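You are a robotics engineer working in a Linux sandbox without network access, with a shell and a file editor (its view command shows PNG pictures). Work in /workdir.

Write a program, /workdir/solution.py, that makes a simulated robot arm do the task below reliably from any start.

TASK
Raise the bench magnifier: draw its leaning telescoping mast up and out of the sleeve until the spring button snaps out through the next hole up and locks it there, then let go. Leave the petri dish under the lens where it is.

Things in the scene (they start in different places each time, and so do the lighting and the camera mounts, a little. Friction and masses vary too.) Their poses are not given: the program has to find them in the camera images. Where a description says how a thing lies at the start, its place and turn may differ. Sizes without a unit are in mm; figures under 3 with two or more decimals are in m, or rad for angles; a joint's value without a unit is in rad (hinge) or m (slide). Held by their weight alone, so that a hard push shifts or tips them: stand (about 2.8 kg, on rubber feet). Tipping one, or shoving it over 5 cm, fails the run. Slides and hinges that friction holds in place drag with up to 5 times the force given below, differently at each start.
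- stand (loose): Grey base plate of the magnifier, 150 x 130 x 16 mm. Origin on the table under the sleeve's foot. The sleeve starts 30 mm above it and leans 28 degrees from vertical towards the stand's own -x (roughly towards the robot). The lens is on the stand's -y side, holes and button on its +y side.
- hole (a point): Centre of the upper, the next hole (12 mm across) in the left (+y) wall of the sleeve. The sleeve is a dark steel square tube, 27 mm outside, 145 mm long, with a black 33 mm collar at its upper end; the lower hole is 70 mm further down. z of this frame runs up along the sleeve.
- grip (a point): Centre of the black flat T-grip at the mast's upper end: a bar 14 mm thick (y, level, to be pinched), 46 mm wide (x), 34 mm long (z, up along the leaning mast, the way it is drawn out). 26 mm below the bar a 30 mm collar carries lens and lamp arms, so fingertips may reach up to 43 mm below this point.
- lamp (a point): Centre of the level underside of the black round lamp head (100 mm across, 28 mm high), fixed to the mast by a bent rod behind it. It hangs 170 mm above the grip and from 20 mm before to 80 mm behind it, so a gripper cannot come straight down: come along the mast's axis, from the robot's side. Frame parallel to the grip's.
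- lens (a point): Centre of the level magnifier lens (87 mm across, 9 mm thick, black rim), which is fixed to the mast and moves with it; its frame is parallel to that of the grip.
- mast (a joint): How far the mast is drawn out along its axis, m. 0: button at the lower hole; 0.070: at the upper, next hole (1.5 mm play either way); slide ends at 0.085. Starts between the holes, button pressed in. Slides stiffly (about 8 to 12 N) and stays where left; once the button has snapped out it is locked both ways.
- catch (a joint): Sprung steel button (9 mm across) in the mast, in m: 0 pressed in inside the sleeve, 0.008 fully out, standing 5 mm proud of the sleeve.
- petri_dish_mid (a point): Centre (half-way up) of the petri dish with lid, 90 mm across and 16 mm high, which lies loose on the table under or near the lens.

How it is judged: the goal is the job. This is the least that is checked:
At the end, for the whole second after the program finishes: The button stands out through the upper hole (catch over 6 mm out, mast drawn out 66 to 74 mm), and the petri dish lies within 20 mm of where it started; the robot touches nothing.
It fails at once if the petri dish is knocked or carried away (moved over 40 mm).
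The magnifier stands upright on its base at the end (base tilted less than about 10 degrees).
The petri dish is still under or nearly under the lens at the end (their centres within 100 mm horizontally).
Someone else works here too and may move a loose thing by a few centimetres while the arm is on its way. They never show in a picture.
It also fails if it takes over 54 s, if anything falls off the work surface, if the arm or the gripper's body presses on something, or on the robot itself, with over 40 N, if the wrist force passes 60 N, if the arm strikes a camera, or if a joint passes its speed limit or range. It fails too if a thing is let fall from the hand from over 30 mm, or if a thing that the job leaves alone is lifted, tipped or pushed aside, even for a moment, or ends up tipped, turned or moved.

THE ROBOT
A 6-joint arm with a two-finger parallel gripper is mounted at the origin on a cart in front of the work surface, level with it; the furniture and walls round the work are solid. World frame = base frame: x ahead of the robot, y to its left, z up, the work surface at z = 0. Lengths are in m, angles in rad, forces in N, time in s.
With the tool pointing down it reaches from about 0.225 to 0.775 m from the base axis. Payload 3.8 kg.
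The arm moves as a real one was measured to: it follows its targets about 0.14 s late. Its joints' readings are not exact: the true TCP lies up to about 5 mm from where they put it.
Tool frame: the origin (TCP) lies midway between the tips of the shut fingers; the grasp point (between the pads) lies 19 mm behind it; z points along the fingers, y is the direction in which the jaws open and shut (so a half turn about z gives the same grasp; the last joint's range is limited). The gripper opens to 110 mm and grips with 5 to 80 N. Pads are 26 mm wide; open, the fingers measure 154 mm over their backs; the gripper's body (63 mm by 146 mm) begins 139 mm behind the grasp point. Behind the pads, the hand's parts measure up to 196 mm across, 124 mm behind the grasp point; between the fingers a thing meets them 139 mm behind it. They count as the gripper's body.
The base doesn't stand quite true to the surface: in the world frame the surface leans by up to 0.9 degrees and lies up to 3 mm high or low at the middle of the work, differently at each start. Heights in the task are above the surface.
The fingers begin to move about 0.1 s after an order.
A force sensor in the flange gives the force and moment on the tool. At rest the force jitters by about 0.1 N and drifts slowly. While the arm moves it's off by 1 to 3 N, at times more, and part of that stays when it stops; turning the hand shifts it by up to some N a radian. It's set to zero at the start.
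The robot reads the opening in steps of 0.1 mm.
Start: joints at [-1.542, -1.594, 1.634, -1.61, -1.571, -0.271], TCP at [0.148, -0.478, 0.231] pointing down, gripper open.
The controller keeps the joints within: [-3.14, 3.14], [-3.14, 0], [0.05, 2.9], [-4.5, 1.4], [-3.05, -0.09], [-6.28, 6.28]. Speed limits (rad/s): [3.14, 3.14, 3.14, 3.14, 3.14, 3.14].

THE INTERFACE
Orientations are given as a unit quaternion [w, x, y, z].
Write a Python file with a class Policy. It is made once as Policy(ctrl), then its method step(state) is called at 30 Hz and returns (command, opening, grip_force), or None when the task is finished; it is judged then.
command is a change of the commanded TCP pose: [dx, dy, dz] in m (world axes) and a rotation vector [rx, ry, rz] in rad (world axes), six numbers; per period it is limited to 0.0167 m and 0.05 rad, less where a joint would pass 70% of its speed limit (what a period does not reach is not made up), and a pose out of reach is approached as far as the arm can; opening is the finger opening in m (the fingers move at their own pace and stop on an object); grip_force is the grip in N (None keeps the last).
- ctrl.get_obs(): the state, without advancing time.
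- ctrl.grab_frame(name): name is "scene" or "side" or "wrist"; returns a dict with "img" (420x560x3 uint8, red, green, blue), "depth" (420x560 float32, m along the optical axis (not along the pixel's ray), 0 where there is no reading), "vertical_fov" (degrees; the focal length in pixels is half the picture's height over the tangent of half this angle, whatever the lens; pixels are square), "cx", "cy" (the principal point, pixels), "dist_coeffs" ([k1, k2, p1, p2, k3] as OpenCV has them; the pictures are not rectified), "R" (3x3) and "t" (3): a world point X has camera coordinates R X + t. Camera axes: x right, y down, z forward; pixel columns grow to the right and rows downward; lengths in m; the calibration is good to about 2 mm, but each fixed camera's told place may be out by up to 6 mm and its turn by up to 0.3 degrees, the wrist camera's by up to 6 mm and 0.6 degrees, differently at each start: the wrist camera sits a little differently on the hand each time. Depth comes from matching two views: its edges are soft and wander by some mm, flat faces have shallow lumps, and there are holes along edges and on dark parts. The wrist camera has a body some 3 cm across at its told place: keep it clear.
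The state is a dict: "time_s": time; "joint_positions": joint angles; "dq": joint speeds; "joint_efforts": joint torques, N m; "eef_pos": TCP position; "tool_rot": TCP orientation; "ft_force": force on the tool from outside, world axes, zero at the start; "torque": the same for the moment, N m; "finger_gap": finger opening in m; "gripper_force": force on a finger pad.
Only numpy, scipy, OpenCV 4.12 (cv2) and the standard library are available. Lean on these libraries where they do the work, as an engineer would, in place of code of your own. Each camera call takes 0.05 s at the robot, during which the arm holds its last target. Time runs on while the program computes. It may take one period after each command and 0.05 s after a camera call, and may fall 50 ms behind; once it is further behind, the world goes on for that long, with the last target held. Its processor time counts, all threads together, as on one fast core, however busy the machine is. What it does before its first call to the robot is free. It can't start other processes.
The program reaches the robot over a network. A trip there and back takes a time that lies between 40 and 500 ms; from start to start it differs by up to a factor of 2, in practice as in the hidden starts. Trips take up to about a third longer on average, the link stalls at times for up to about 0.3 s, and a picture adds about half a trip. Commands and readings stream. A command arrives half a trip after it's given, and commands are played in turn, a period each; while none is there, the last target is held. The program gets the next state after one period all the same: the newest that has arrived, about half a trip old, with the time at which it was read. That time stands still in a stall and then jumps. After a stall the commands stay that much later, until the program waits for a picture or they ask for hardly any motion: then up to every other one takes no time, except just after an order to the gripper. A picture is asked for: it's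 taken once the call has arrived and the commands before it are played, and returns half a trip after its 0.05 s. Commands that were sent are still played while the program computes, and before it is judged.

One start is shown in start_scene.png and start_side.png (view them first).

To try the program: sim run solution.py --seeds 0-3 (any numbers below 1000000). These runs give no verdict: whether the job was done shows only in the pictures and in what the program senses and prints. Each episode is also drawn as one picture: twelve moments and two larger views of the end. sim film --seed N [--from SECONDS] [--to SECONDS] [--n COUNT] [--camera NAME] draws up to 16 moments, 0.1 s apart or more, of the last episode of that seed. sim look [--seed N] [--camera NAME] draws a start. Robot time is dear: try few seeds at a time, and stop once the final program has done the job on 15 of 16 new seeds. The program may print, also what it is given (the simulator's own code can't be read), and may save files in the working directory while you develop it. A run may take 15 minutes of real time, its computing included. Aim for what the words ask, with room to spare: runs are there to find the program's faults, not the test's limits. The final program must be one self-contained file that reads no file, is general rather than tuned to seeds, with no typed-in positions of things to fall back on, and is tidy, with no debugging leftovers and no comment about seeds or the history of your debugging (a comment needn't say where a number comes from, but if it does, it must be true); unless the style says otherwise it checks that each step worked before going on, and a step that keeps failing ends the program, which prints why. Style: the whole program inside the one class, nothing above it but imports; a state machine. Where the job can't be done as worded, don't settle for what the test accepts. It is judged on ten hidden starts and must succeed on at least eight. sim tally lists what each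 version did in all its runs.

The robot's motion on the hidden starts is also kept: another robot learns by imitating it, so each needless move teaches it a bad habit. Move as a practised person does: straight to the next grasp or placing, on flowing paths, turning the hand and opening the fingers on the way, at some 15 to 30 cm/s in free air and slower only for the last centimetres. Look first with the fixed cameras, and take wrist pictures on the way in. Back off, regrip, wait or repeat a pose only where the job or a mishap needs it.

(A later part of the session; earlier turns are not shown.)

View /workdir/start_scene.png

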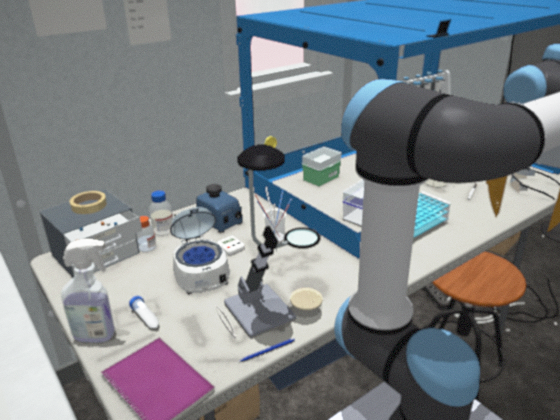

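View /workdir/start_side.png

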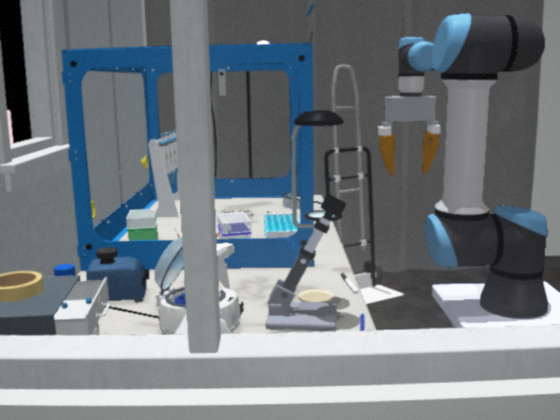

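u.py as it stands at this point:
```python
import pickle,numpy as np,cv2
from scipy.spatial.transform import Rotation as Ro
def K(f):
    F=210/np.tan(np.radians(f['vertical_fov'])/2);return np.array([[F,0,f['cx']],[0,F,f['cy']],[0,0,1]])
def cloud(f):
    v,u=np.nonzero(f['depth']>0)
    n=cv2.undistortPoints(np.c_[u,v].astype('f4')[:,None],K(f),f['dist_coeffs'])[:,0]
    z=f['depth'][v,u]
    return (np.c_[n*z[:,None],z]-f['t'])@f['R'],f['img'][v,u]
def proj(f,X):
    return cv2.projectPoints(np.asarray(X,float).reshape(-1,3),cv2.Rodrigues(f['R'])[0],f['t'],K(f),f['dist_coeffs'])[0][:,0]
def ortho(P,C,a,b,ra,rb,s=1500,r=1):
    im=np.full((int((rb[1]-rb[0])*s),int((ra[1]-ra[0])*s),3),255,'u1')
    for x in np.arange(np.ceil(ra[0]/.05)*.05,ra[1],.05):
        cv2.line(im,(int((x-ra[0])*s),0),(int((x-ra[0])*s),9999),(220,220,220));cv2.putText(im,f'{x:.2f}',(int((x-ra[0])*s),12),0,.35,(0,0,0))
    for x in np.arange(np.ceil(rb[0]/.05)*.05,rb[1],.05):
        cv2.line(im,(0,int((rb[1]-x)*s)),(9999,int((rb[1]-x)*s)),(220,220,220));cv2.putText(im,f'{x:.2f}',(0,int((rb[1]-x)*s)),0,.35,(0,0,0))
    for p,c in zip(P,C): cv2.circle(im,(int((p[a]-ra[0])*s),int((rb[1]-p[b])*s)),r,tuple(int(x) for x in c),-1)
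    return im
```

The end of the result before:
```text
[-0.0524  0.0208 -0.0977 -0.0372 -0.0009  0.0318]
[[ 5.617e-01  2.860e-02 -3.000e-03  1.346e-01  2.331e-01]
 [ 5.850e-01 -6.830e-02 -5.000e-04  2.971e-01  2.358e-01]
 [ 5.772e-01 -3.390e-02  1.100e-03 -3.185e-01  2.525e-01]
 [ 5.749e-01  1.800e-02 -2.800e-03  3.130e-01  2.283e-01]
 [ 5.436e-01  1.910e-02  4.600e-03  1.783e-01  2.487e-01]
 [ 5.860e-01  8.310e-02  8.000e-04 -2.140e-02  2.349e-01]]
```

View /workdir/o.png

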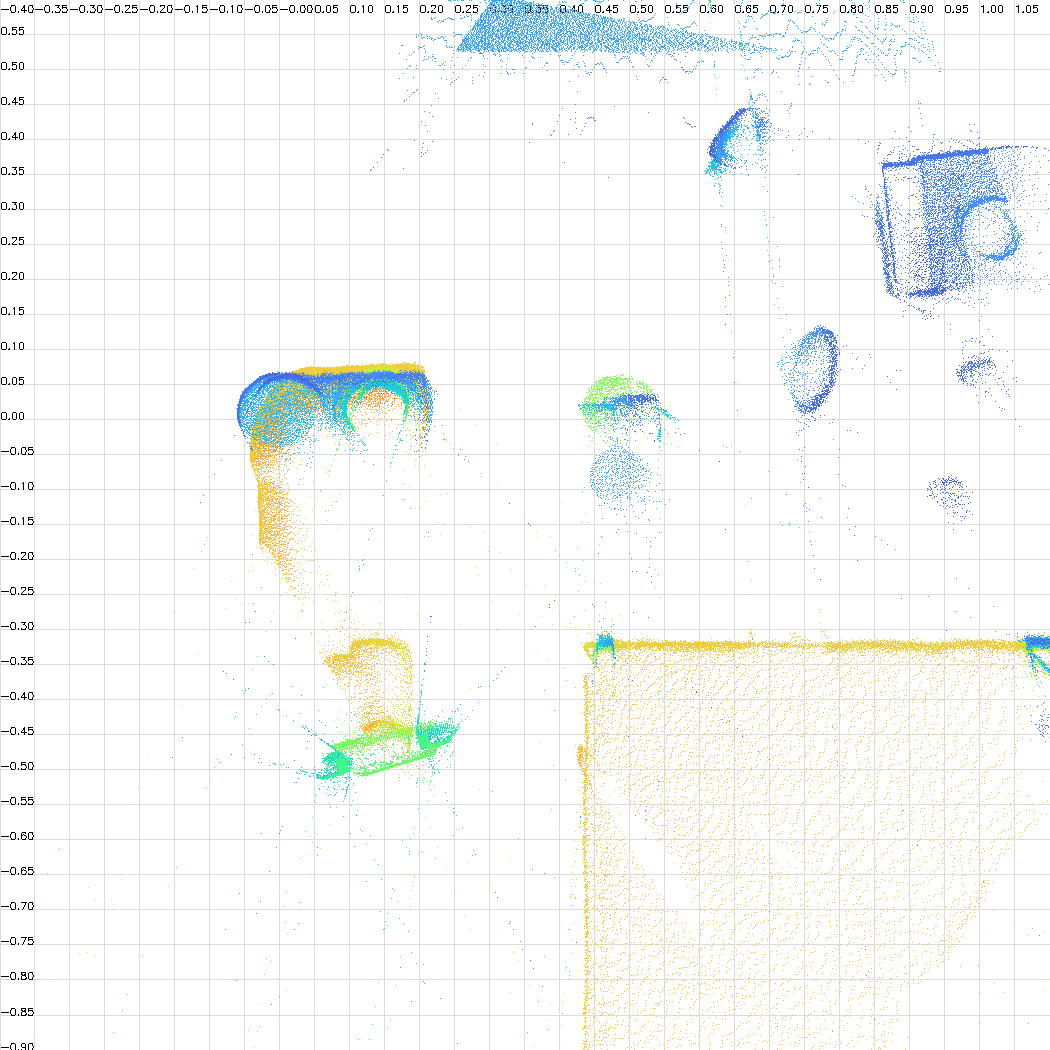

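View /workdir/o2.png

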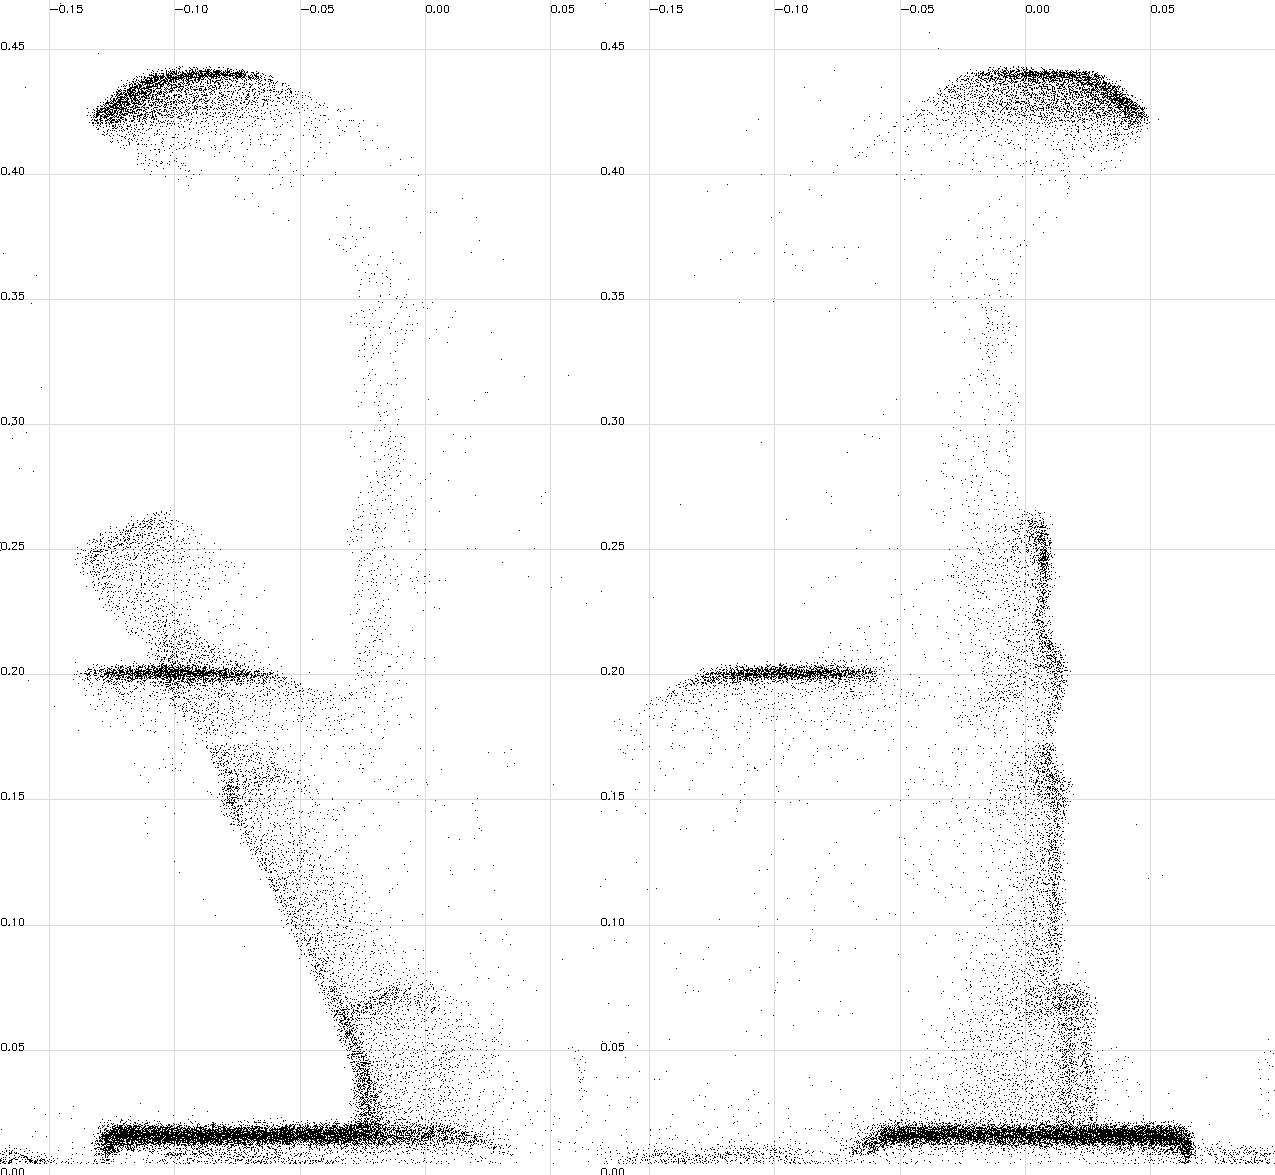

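```bash
cd /workdir; cat > exp1.py <<'E'
import numpy as np, pickle, time, os, cv2
from scipy.spatial.transform import Rotation as Ro
from scipy.optimize import least_squares
def K(f):
    F=210/np.tan(np.radians(f['vertical_fov'])/2);return np.array([[F,0,f['cx']],[0,F,f['cy']],[0,0,1]])
def cloud(f):
    v,u=np.nonzero(f['depth']>0)
    n=cv2.undistortPoints(np.c_[u,v].astype('f4')[:,None],K(f),f['dist_coeffs'])[:,0]
    z=f['depth'][v,u]
    return (np.c_[n*z[:,None],z]-f['t'])@f['R']
T=np.radians(28);a=np.array([-np.sin(T),0,np.cos(T)]);e=np.array([np.cos(T),0,np.sin(T)])
def box(p,c,h):
    q=abs(p-c)-h;return np.linalg.norm(np.maximum(q,0),axis=1)+np.minimum(q.max(1),0)
def cyl(p,c,r,h):
    return box(np.c_[np.hypot(*(p-c)[:,:2].T),p[:,2]-c[2]],0,np.array([r,h]))
def loc(P,x): return (P-x[:3])@Ro.from_euler('z',x[3]).as_matrix()
def sdf(P,x):
    p=loc(P,x);s=x[4];q=p-[0,0,.03];q=np.c_[q@e,q[:,1],q@a];G=np.array([0,0,.03])+s*a
    L=p-G-[.03,0,.17]
    lamp=(np.linalg.norm(L/[.05,.05,.03],axis=1)-1)*.03
    return np.min([box(p,np.array([-.052,0,.008]),np.array([.075,.065,.008])),box(q,np.array([0,0,.0725]),np.array([.0135,.0135,.0725])),
      box(q,np.array([0,0,s/2]),np.array([.011,.011,s/2-.03])),box(q,np.array([0,0,s]),np.array([.023,.007,.017])),cyl(p,G+[.022,-.098,-.046],.0435,.0045),np.maximum(lamp,-L[:,2])],axis=0)
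class Policy:
    def __init__(s, ctrl):
        s.c=ctrl;s.g=s.run();s.log=[];s.fr=[];s.op=.07;s.ph=''
    def step(s, st):
        s.st=st
        r=next(s.g,None)
        if r is None:
            k=len([f for f in os.listdir('/workdir/data') if f.startswith('e')]);print('saved',k)
            pickle.dump((s.log,s.fr,s.x),open(f'/workdir/data/e{k}.pkl','wb'));return None
        s.log.append(dict(st,cmd=s.p.copy(),ph=s.ph))
        return r,s.op,60
    def pic(s,n):
        f=s.c.grab_frame(n);s.fr.append((n,s.ph,f,s.c.get_obs()));return f
    def move(s,p,R,T,lin=False):
        n=int(T*30);p0=s.p.copy();w=(R*s.R.inv()).as_rotvec();u0=0
        for i in range(1,n+1):
            u=i/n
            if not lin:u=u*u*(3-2*u)
            s.p=p0+(p-p0)*u
            yield np.r_[(p-p0)*(u-u0),w*(u-u0)];u0=u
        s.R=R
    def wait(s,T):
        for i in range(int(T*30)): yield np.zeros(6)
    def fit(s,P,x0):
        return least_squares(lambda x:sdf(P,x),x0,loss='cauchy',f_scale=.003,x_scale=[1,1,1,10,1],max_nfev=20)
    def fr_(s):
        x=s.x;Z=Ro.from_euler('z',x[3]);A=Z.apply(a);E=Z.apply(e)
        return x[:3]+[0,0,.03]+x[4]*A,A,E,Ro.from_matrix(np.c_[E,np.cross(-A,E),-A])
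    def run(s):
        s.p=s.st['eef_pos'].copy();s.R=Ro.from_quat(np.roll(s.st['tool_rot'],-1))
        P=cloud(s.pic('scene'));P=P[(P[:,0]>.3)&(P[:,0]<.62)&(abs(P[:,1])<.25)&(P[:,2]>.009)&(P[:,2]<.5)]
        L=P[P[:,2]>.39];c=np.median(L,0);l=(np.percentile(L[:,2],95)-.228)/a[2];r=.03+a[0]*l
        s.x=min([s.fit(P[::4],[c[0]+.01-r*np.cos(y),c[1]-r*np.sin(y),0,y,l]) for y in(-.4,0,.4)],key=lambda r:r.cost).x;print(s.x.round(4))
        G,A,E,R=s.fr_();s.ph='transit'
        yield from s.move(G+.07*A-.015*E,R,3.)
        for d in (.07,.03):
            s.ph=f'look{d}'
            f=s.pic('wrist');yield from s.wait(.3);f=s.pic('wrist')
            P=cloud(f);P=P[(abs(sdf(P,s.x))<.04)&(P[:,2]>.009)];P=P[::len(P)//2000]
            s.x=s.fit(P,s.x).x;print(s.x.round(4));G,A,E,R=s.fr_()
            yield from s.move(G+(.03 if d==.07 else -.022)*A,R,.8)
        s.ph='at';yield from s.wait(.4);s.pic('wrist');s.pic('side')
        s.ph='close';s.op=0;yield from s.wait(1.5);s.pic('wrist')
        s.ph='pull'
        for i in range(200):
            yield from s.move(s.p+A*.0004,R,.034)
            if -s.st['ft_force']@A>30 or s.x[4]+i*.0004>.295:break
        s.ph='hold';yield from s.wait(.7);s.pic('side');s.pic('wrist')
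        s.ph='back';yield from s.move(s.p-A*.004,R,1.);yield from s.wait(.5)
        s.ph='open';s.op=.06;yield from s.wait(1);s.pic('side');s.pic('wrist');s.pic('scene')
        s.ph='out';yield from s.move(s.p+A*.06,R,1.);yield from s.wait(.3);s.pic('wrist')
E
sim run exp1.py --seeds 0; ls pics
```

```text
seed 0: ran (23.41 s, 0.7 s of it while the program computed)
  peaks (forces smoothed over 0.04 s; joint_speed as a share of its limit): {'wrist_N': 24.1, 'joint_speed': 0.66}
  printed:
    [ 0.5767 -0.034   0.0012 -0.3192  0.2523]
    [ 5.833e-01 -3.300e-02  5.000e-04 -3.463e-01  2.533e-01]
    [ 0.5828 -0.0327  0.0007 -0.3425  0.2534]
    saved 0
seed 0 drawn, picture: /workdir/pics/film_7_0.png
1 run
film_7_0.png
```

```bash
cd /workdir; cat > l.py <<'E'
from u import *
import sys
log,fr,x=pickle.load(open(f'data/e{sys.argv[1]}.pkl','rb'))
T=np.radians(28);Z=Ro.from_euler('z',x[3]);B=Z.as_matrix()@np.array([[np.cos(T),0,-np.sin(T)],[0,1,0],[np.sin(T),0,np.cos(T)]])
O=x[:3]+[0,0,.03]
for i,l in enumerate(log):
    if i%(3 if l['ph'] in('pull','close','back') else 8)==0: print(l['ph'],f"{l['time_s']:.2f}",((l['cmd']-O)@B*1e3).round(1),((l['eef_pos']-O)@B*1e3).round(1),(l['ft_force']@B).round(1),(l['torque']@B).round(2),round(l['finger_gap']*1e3,1),round(l['gripper_force'],1), l['joint_positions'].round(2) if l['ph'] in('transit','out') else '')
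W=[f[2]['img'][:,:,::-1] for f in fr if f[0]=='wrist'];D=[f[2]['depth'] for f in fr if f[0]=='wrist']
D=[cv2.applyColorMap(np.clip((d-.15)/.45*255,0,255).astype('u1'),cv2.COLORMAP_TURBO)*(d>0)[...,None].astype('u1') for d in D]
cv2.imwrite('w.png',np.vstack([np.hstack(W[0:3]),np.hstack([W[4],W[5],W[7]]),np.hstack([D[0],D[2],D[4]])]))
cv2.imwrite('side.png',np.hstack([cv2.resize(f[2]['img'][170:340,250:370,::-1],None,fx=5,fy=5,interpolation=cv2.INTER_CUBIC) for f in fr if f[0]=='side']))
E
python3 l.py 0
```

View /workdir/pics/film_7_0.png

View /workdir/w.png

View /workdir/side.png

```text
transit 0.00 [-135.8 -565.1  299.2] [-135.9 -565.3  299.2] [0. 0. 0.] [ 0. -0.  0.] 110.6 0.0 [-1.54 -1.59  1.63 -1.61 -1.57 -0.27]
transit 0.71 [-132.6 -549.6  299.9] [-135.9 -565.3  299.2] [-0.  -0.2  0. ] [-0.   -0.01  0.  ] 110.6 0.0 [-1.54 -1.59  1.63 -1.61 -1.57 -0.27]
transit 0.98 [-125.  -513.   301.6] [-135.  -561.   299.4] [-0.3 -0.8 -0.3] [-0.07 -0.    0.05] 73.6 0.0 [-1.54 -1.6   1.64 -1.6  -1.57 -0.25]
transit 1.25 [-113.9 -460.   304.1] [-130.6 -539.5  300.3] [ 0.4 -1.  -0.2] [-0.17  0.02  0.09] 69.9 0.0 [-1.53 -1.63  1.65 -1.58 -1.55 -0.16]
transit 1.52 [-100.4 -395.2  307.1] [-121.9 -498.8  302.3] [ 2.1  0.1 -0.8] [-0.18  0.02  0.09] 69.9 0.0 [-1.51 -1.69  1.69 -1.53 -1.51  0.02]
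transit 1.79 [ -85.4 -323.3  310.5] [-109.6 -440.1  305. ] [ 3.2 -0.8 -1.2] [-0.3   0.09  0.14] 69.9 0.0 [-1.48 -1.78  1.74 -1.48 -1.45  0.27]
transit 2.05 [ -69.9 -249.1  314. ] [ -95.9 -375.   308.1] [ 7.4 -1.7 -1.9] [-0.41  0.17  0.17] 69.9 0.0 [-1.44 -1.89  1.81 -1.43 -1.38  0.56]
transit 2.31 [ -54.9 -177.2  317.3] [ -81.  -304.5  311.4] [ 8.5 -2.9 -0.8] [-0.48  0.3   0.16] 69.9 0.0 [-1.38 -2.03  1.89 -1.41 -1.3   0.89]
transit 2.59 [ -41.4 -112.4  320.3] [ -64.5 -226.3  314.9] [ 9.2 -6.3 -1.5] [-0.53  0.44  0.11] 69.9 0.0 [-1.26 -2.17  1.97 -1.43 -1.24  1.34]
transit 2.86 [-30.3 -59.3 322.8] [ -50.1 -156.5  317.9] [10.7 -8.6 -1.3] [-0.54  0.62  0.06] 69.9 0.0 [-1.05 -2.27  2.03 -1.54 -1.24  1.84]
transit 3.12 [-22.7 -22.7 324.5] [-37.8 -95.3 320.8] [ 10.5 -10.2  -1.7] [-0.51  0.75  0.02] 69.9 0.0 [-0.76 -2.29  2.06 -1.71 -1.32  2.39]
transit 3.39 [-19.5  -7.3 325.2] [-27.8 -47.  323.2] [ 10.2 -12.3  -0.5] [-0.46  0.83 -0.05] 69.9 0.0 [-0.48 -2.23  2.06 -1.85 -1.46  2.84]
look0.07 4.12 [-19.5  -7.1 325.2] [-19.5  -7.1 325.2] [  9.8 -13.9  -0.7] [-0.52  0.92 -0.1 ] 69.9 0.0 
look0.07 5.02 [-16.4  -5.9 318.6] [-19.5  -7.1 325.2] [  9.6 -13.8  -0.5] [-0.51  0.92 -0.1 ] 69.9 0.0 
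look0.07 5.28 [ -7.1  -2.4 298.8] [-19.   -6.9 324.4] [  9.7 -13.7  -0.5] [-0.52  0.94 -0.11] 69.9 0.0 
look0.07 5.55 [-0.000e+00  2.000e-01  2.837e+02] [-12.8  -4.7 311.4] [ 10.  -13.3   0.6] [-0.48  0.93 -0.11] 69.9 0.0 
look0.03 6.28 [  0.4   0.4 282.8] [  0.3   0.4 282.9] [  9.6 -13.4  -0.3] [-0.47  0.91 -0.12] 69.9 0.0 
look0.03 7.29 [  0.3   0.3 277.1] [  0.4   0.4 282.8] [  9.1 -13.1  -0.4] [-0.47  0.92 -0.1 ] 69.9 0.0 
look0.03 7.58 [2.000e-01 2.000e-01 2.539e+02] [  0.4   0.4 282.3] [  9.6 -13.1  -0.2] [-0.44  0.91 -0.12] 69.9 0.0 
look0.03 7.83 [  0.    0.  233.6] [  0.4   0.3 271.5] [  9.8 -13.3   0.5] [-0.46  0.93 -0.12] 69.9 0.0 
at 8.10 [  0.   -0.  231.4] [2.000e-01 1.000e-01 2.478e+02] [ 10.1 -12.9  -0.1] [-0.47  0.91 -0.11] 69.9 0.0 
close 8.38 [  0.   -0.  231.4] [-1.000e-01 -0.000e+00  2.324e+02] [  9.6 -13.5  -0.2] [-0.48  0.93 -0.12] 69.9 0.0 
close 9.37 [  0.   -0.  231.4] [  0.   -0.  231.4] [ 10.  -13.6  -0.5] [-0.46  0.9  -0.11] 69.9 0.0 
close 9.45 [  0.   -0.  231.4] [  0.   -0.  231.4] [  9.8 -13.5  -0.3] [-0.47  0.89 -0.13] 69.9 0.0 
close 9.55 [  0.   -0.  231.4] [  0.   -0.  231.4] [  9.8 -13.5   0. ] [-0.47  0.9  -0.11] 69.9 0.0 
close 9.65 [  0.   -0.  231.4] [  0.   -0.  231.4] [  9.9 -13.8   0. ] [-0.46  0.9  -0.13] 65.3 0.0 
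close 9.76 [  0.   -0.  231.4] [  0.    0.  231.4] [  9.8 -13.7  -0. ] [-0.49  0.9  -0.11] 27.9 0.0 
close 9.86 [  0.   -0.  231.4] [ 0.000e+00 -2.000e-01  2.314e+02] [  9.4 -16.2  -0. ] [-0.87  0.94 -0.03] 11.8 60.0 
close 9.97 [  0.   -0.  231.4] [ 0.000e+00 -2.000e-01  2.314e+02] [  9.6 -16.3  -0.2] [-0.87  0.94  0.  ] 11.8 60.0 
close 10.07 [  0.   -0.  231.4] [ 0.000e+00 -2.000e-01  2.314e+02] [ 10.  -16.3   0.1] [-0.87  0.93 -0.  ] 11.8 60.0 
close 10.17 [  0.   -0.  231.4] [ 0.000e+00 -2.000e-01  2.314e+02] [  9.6 -16.2   0.3] [-0.86  0.93  0.  ] 11.8 60.0 
close 10.27 [  0.   -0.  231.4] [ 0.000e+00 -2.000e-01  2.314e+02] [  9.7 -15.8  -0.1] [-0.85  0.94  0.01] 11.8 60.0 
close 10.34 [  0.   -0.  231.4] [ 0.000e+00 -2.000e-01  2.314e+02] [  9.9 -16.1  -0.1] [-0.87  0.95 -0.01] 11.8 60.0 
close 10.45 [  0.   -0.  231.4] [ 0.000e+00 -2.000e-01  2.314e+02] [  9.8 -16.   -0.1] [-0.86  0.93  0.  ] 11.8 60.0 
close 10.56 [  0.   -0.  231.4] [ 0.000e+00 -2.000e-01  2.314e+02] [  9.7 -16.    0.3] [-0.87  0.92  0.  ] 11.8 60.0 
close 10.67 [  0.   -0.  231.4] [ 0.000e+00 -2.000e-01  2.314e+02] [ 10.  -15.9   0. ] [-0.86  0.93  0.  ] 11.8 60.0 
pull 10.76 [ -0.    0.  231.8] [ 0.000e+00 -2.000e-01  2.314e+02] [  9.8 -16.3  -0.1] [-0.86  0.94  0.  ] 11.8 60.0 
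pull 11.31 [ -0.  -0. 233.] [ 0.000e+00 -2.000e-01  2.314e+02] [  9.6 -16.1  -0.1] [-0.88  0.95  0.  ] 11.8 60.0 
pull 11.39 [ -0.   -0.  234.2] [ 0.000e+00 -2.000e-01  2.314e+02] [ 10.  -16.2   0.2] [-0.86  0.94 -0.01] 11.8 60.0 
pull 11.51 [ -0.   -0.  235.4] [ 0.000e+00 -2.000e-01  2.314e+02] [  9.9 -16.   -0.3] [-0.88  0.92  0.  ] 11.8 60.0 
pull 11.60 [ -0.   -0.  236.6] [-2.000e-01 -2.000e-01  2.315e+02] [ 11.1 -15.5  -7.5] [-0.67  0.45 -0.04] 11.8 60.0 
pull 11.70 [ -0.   -0.  237.8] [-7.000e-01 -1.000e-01  2.319e+02] [ 10.3 -13.6 -14.9] [-0.11  0.54 -0.26] 11.8 60.0 
pull 11.81 [ -0.  -0. 239.] [ -1.5  -0.  232.6] [  6.5 -13.3 -17.7] [-0.06  1.78 -0.3 ] 11.8 60.0 
pull 11.91 [ -0.   -0.  240.2] [ -1.9   0.  233.5] [  5.9 -13.1 -18.6] [-0.    2.   -0.31] 11.8 60.0 
pull 11.99 [ -0.   -0.  241.4] [ -1.9   0.  234.5] [  5.9 -12.8 -18.8] [-0.03  1.99 -0.31] 11.8 60.0 
pull 12.08 [ -0.   -0.  242.6] [ -1.9  -0.  235.6] [  5.7 -13.1 -18.8] [-0.05  1.98 -0.31] 11.8 60.0 
pull 12.19 [ -0.   -0.  243.8] [ -1.9   0.  236.9] [  5.6 -13.1 -19.2] [-0.04  1.97 -0.29] 11.8 60.0 
pull 12.31 [ -0.  -0. 245.] [ -1.9  -0.  238.3] [  5.4 -13.  -18.7] [-0.06  1.94 -0.29] 11.8 60.0 
pull 12.40 [ -0.   -0.  246.2] [ -1.9  -0.  239.4] [  5.2 -13.1 -18.6] [-0.06  1.94 -0.3 ] 11.8 60.0 
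pull 12.51 [ -0.   -0.  247.4] [ -1.9  -0.  240.7] [  5.6 -12.6 -19.2] [-0.08  1.92 -0.29] 11.8 60.0 
pull 12.61 [ -0.   -0.  248.6] [ -1.9  -0.  241.9] [  5.8 -13.  -19. ] [-0.07  1.9  -0.29] 11.8 60.0 
pull 12.71 [ -0.   -0.  249.8] [ -1.8  -0.  243.1] [  5.9 -13.1 -18.9] [-0.09  1.9  -0.29] 11.8 60.0 
pull 12.79 [ -0.  -0. 251.] [ -1.8  -0.  244.1] [  5.8 -12.7 -19. ] [-0.11  1.89 -0.3 ] 11.8 60.0 
pull 12.91 [ -0.   -0.  252.2] [ -1.8  -0.  245.4] [  5.8 -13.4 -19.1] [-0.11  1.92 -0.3 ] 11.8 60.0 
pull 13.01 [ -0.   -0.  253.4] [ -1.9  -0.  246.6] [  6.1 -13.4 -19.2] [-0.09  1.96 -0.3 ] 11.8 60.0 
pull 13.09 [ -0.   -0.  254.6] [ -1.9  -0.  247.6] [  5.6 -12.9 -19.1] [-0.1   1.97 -0.31] 11.8 60.0 
pull 13.18 [ -0.   -0.  255.8] [ -1.9  -0.  248.7] [  5.5 -13.  -18.8] [-0.1   1.96 -0.3 ] 11.8 60.0 
pull 13.30 [ -0.  -0. 257.] [ -1.8  -0.  250.1] [  5.4 -13.7 -19. ] [-0.14  1.97 -0.3 ] 11.8 60.0 
pull 13.40 [ -0.   -0.  258.2] [ -1.8  -0.  251.3] [  5.1 -13.4 -17.4] [-0.16  2.04 -0.29] 11.8 60.0 
pull 13.51 [ -0.   -0.  259.4] [ -1.7  -0.  252.7] [  4.8 -13.2 -14.2] [-0.19  2.16 -0.28] 11.8 60.0 
pull 13.60 [ -0.   -0.  260.6] [ -1.6  -0.  254. ] [  4.9 -13.8 -13.6] [-0.21  2.25 -0.28] 11.8 60.0 
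pull 13.70 [ -0.   -0.  261.8] [ -1.7   0.  255.1] [  5.5 -13.4 -16.9] [-0.12  2.07 -0.29] 11.8 60.0 
pull 13.81 [ -0.  -0. 263.] [ -1.7   0.  256.3] [  5.2 -13.5 -16.5] [-0.11  2.05 -0.29] 11.8 60.0 
pull 13.91 [ -0.   -0.  264.2] [ -1.7  -0.  257.5] [  5.5 -13.3 -16.3] [-0.11  2.04 -0.26] 11.8 60.0 
pull 14.01 [ -0.   -0.  265.4] [ -1.9  -0.  258.6] [  4.6 -13.2 -18.2] [-0.08  2.23 -0.28] 11.8 60.0 
pull 14.11 [ -0.   -0.  266.6] [ -2.1  -0.  259.6] [  3.9 -13.1 -18.9] [-0.11  2.87 -0.29] 11.8 60.0 
pull 14.20 [ -0.   -0.  267.8] [ -2.3   0.  260.5] [  3.5 -12.9 -20.3] [-0.08  3.13 -0.28] 11.8 60.0 
pull 14.31 [ -0.  -0. 269.] [ -2.5  -0.  261.7] [  3.  -13.2 -20.6] [-0.08  3.4  -0.31] 11.8 60.0 
pull 14.41 [ -0.   -0.  270.2] [ -2.6  -0.  262.8] [  2.7 -13.2 -20.8] [-0.16  3.57 -0.32] 11.8 60.0 
pull 14.51 [ -0.   -0.  271.4] [ -2.7  -0.  263.9] [  2.5 -13.  -20.8] [-0.16  3.75 -0.31] 11.8 60.0 
pull 14.61 [ -0.   -0.  272.6] [ -2.8  -0.  265.1] [  2.  -13.5 -21.4] [-0.16  3.94 -0.32] 11.8 60.0 
pull 14.71 [ -0.   -0.  273.8] [ -2.9  -0.  266.2] [  1.6 -13.3 -21.8] [-0.16  4.11 -0.32] 11.8 60.0 
hold 14.76 [ -0.   -0.  273.8] [ -2.9  -0.  266.8] [  1.4 -13.3 -22. ] [-0.18  4.19 -0.33] 11.8 60.0 
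hold 15.04 [ -0.   -0.  273.8] [ -3.2  -0.  270. ] [  0.  -13.3 -23. ] [-0.18  4.69 -0.31] 11.8 60.0 
hold 15.31 [ -0.   -0.  273.8] [ -3.3  -0.  271.3] [ -0.  -13.2 -23.2] [-0.17  4.83 -0.3 ] 11.8 60.0 
back 16.40 [ -0.   -0.  273.7] [ -3.4  -0.  271.3] [ -0.2 -13.5 -23.2] [-0.17  4.85 -0.3 ] 11.8 60.0 
back 16.52 [ -0.   -0.  273.4] [ -3.4  -0.  271.3] [ -0.  -13.3 -22.7] [-0.18  4.86 -0.3 ] 11.8 60.0 
back 16.58 [ -0.   -0.  272.9] [ -3.4  -0.  271.3] [  0.1 -13.3 -22.9] [-0.19  4.87 -0.28] 11.8 60.0 
back 16.72 [ -0.   -0.  272.4] [ -3.4  -0.  271.3] [  0.  -13.1 -22.7] [-0.17  4.87 -0.29] 11.8 60.0 
back 16.81 [ -0.   -0.  271.8] [ -3.3  -0.  271.3] [ -0.4 -13.2 -21.9] [-0.21  4.89 -0.27] 11.8 60.0 
back 16.90 [ -0.   -0.  271.2] [ -3.2  -0.  271.2] [  0.5 -13.4 -20. ] [-0.26  4.82 -0.29] 11.8 60.0 
back 17.02 [ -0.   -0.  270.7] [-2.90e+00 -1.00e-01  2.71e+02] [  0.5 -14.1 -15.6] [-0.42  4.76 -0.29] 11.8 60.0 
back 17.11 [ -0.   -0.  270.2] [-2.500e+00 -1.000e-01  2.708e+02] [  1.  -14.5 -10.7] [-0.57  4.67 -0.32] 11.8 60.0 
back 17.21 [ -0.   -0.  269.9] [-2.100e+00 -1.000e-01  2.706e+02] [  1.3 -14.8  -6.4] [-0.68  4.53 -0.32] 11.8 60.0 
back 17.32 [ -0.   -0.  269.8] [-1.600e+00 -1.000e-01  2.704e+02] [  1.9 -15.5  -0.9] [-0.82  4.35 -0.31] 11.8 60.0 
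back 17.40 [ -0.   -0.  269.8] [-1.300e+00 -1.000e-01  2.703e+02] [  1.9 -15.9   2.6] [-0.9   4.27 -0.33] 11.8 60.0 
back 17.52 [ -0.   -0.  269.8] [-1.0e+00 -1.0e-01  2.7e+02] [  2.1 -15.9   5.1] [-1.    4.23 -0.29] 11.8 60.0 
back 17.58 [ -0.   -0.  269.8] [-9.000e-01 -1.000e-01  2.698e+02] [  2.1 -16.1   6.1] [-1.01  4.21 -0.3 ] 11.8 60.0 
back 17.71 [ -0.   -0.  269.8] [-8.000e-01 -1.000e-01  2.697e+02] [  2.  -16.5   7. ] [-1.04  4.19 -0.31] 11.8 60.0 
back 17.80 [ -0.   -0.  269.8] [-8.000e-01 -1.000e-01  2.697e+02] [  2.  -15.7   7.3] [-1.06  4.22 -0.3 ] 11.8 60.0 
open 18.07 [ -0.   -0.  269.8] [-8.000e-01 -1.000e-01  2.697e+02] [  2.1 -15.9   7.6] [-1.06  4.22 -0.3 ] 11.8 60.0 
open 18.35 [ -0.   -0.  269.8] [  0.   -0.  269.8] [  9.5 -13.8  -1.1] [-0.47  0.91 -0.13] 46.6 0.0 
open 18.62 [ -0.   -0.  269.8] [  0.   -0.  269.8] [  9.6 -13.9  -0.6] [-0.49  0.92 -0.11] 59.9 0.0 
out 20.19 [ -0.   -0.  270.6] [  0.   -0.  269.8] [  9.9 -13.7  -0.9] [-0.49  0.91 -0.11] 60.0 0.0 [-0.23 -2.04  2.08 -2.11 -1.62  3.24]
out 20.46 [ -0.   -0.  285.3] [ -0.   -0.  269.8] [  9.7 -13.7  -0.9] [-0.49  0.9  -0.13] 60.0 0.0 [-0.23 -2.04  2.08 -2.11 -1.62  3.24]
out 20.72 [ -0.   -0.  308.7] [-1.000e-01 -0.000e+00  2.742e+02] [  9.7 -13.5  -1.6] [-0.47  0.91 -0.12] 60.0 0.0 [-0.23 -2.04  2.08 -2.09 -1.62  3.24]
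out 20.99 [ -0.   -0.  326.9] [  0.    0.  293.4] [  9.9 -13.9  -1.1] [-0.47  0.9  -0.11] 60.0 0.0 [-0.23 -2.06  2.05 -2.04 -1.62  3.24]
out 21.23 [ -0.   -0.  329.8] [1.000e-01 0.000e+00 3.134e+02] [ 10.7 -13.5  -1.3] [-0.48  0.89 -0.12] 60.0 0.0 [-0.22 -2.08  2.01 -1.98 -1.63  3.25]
```

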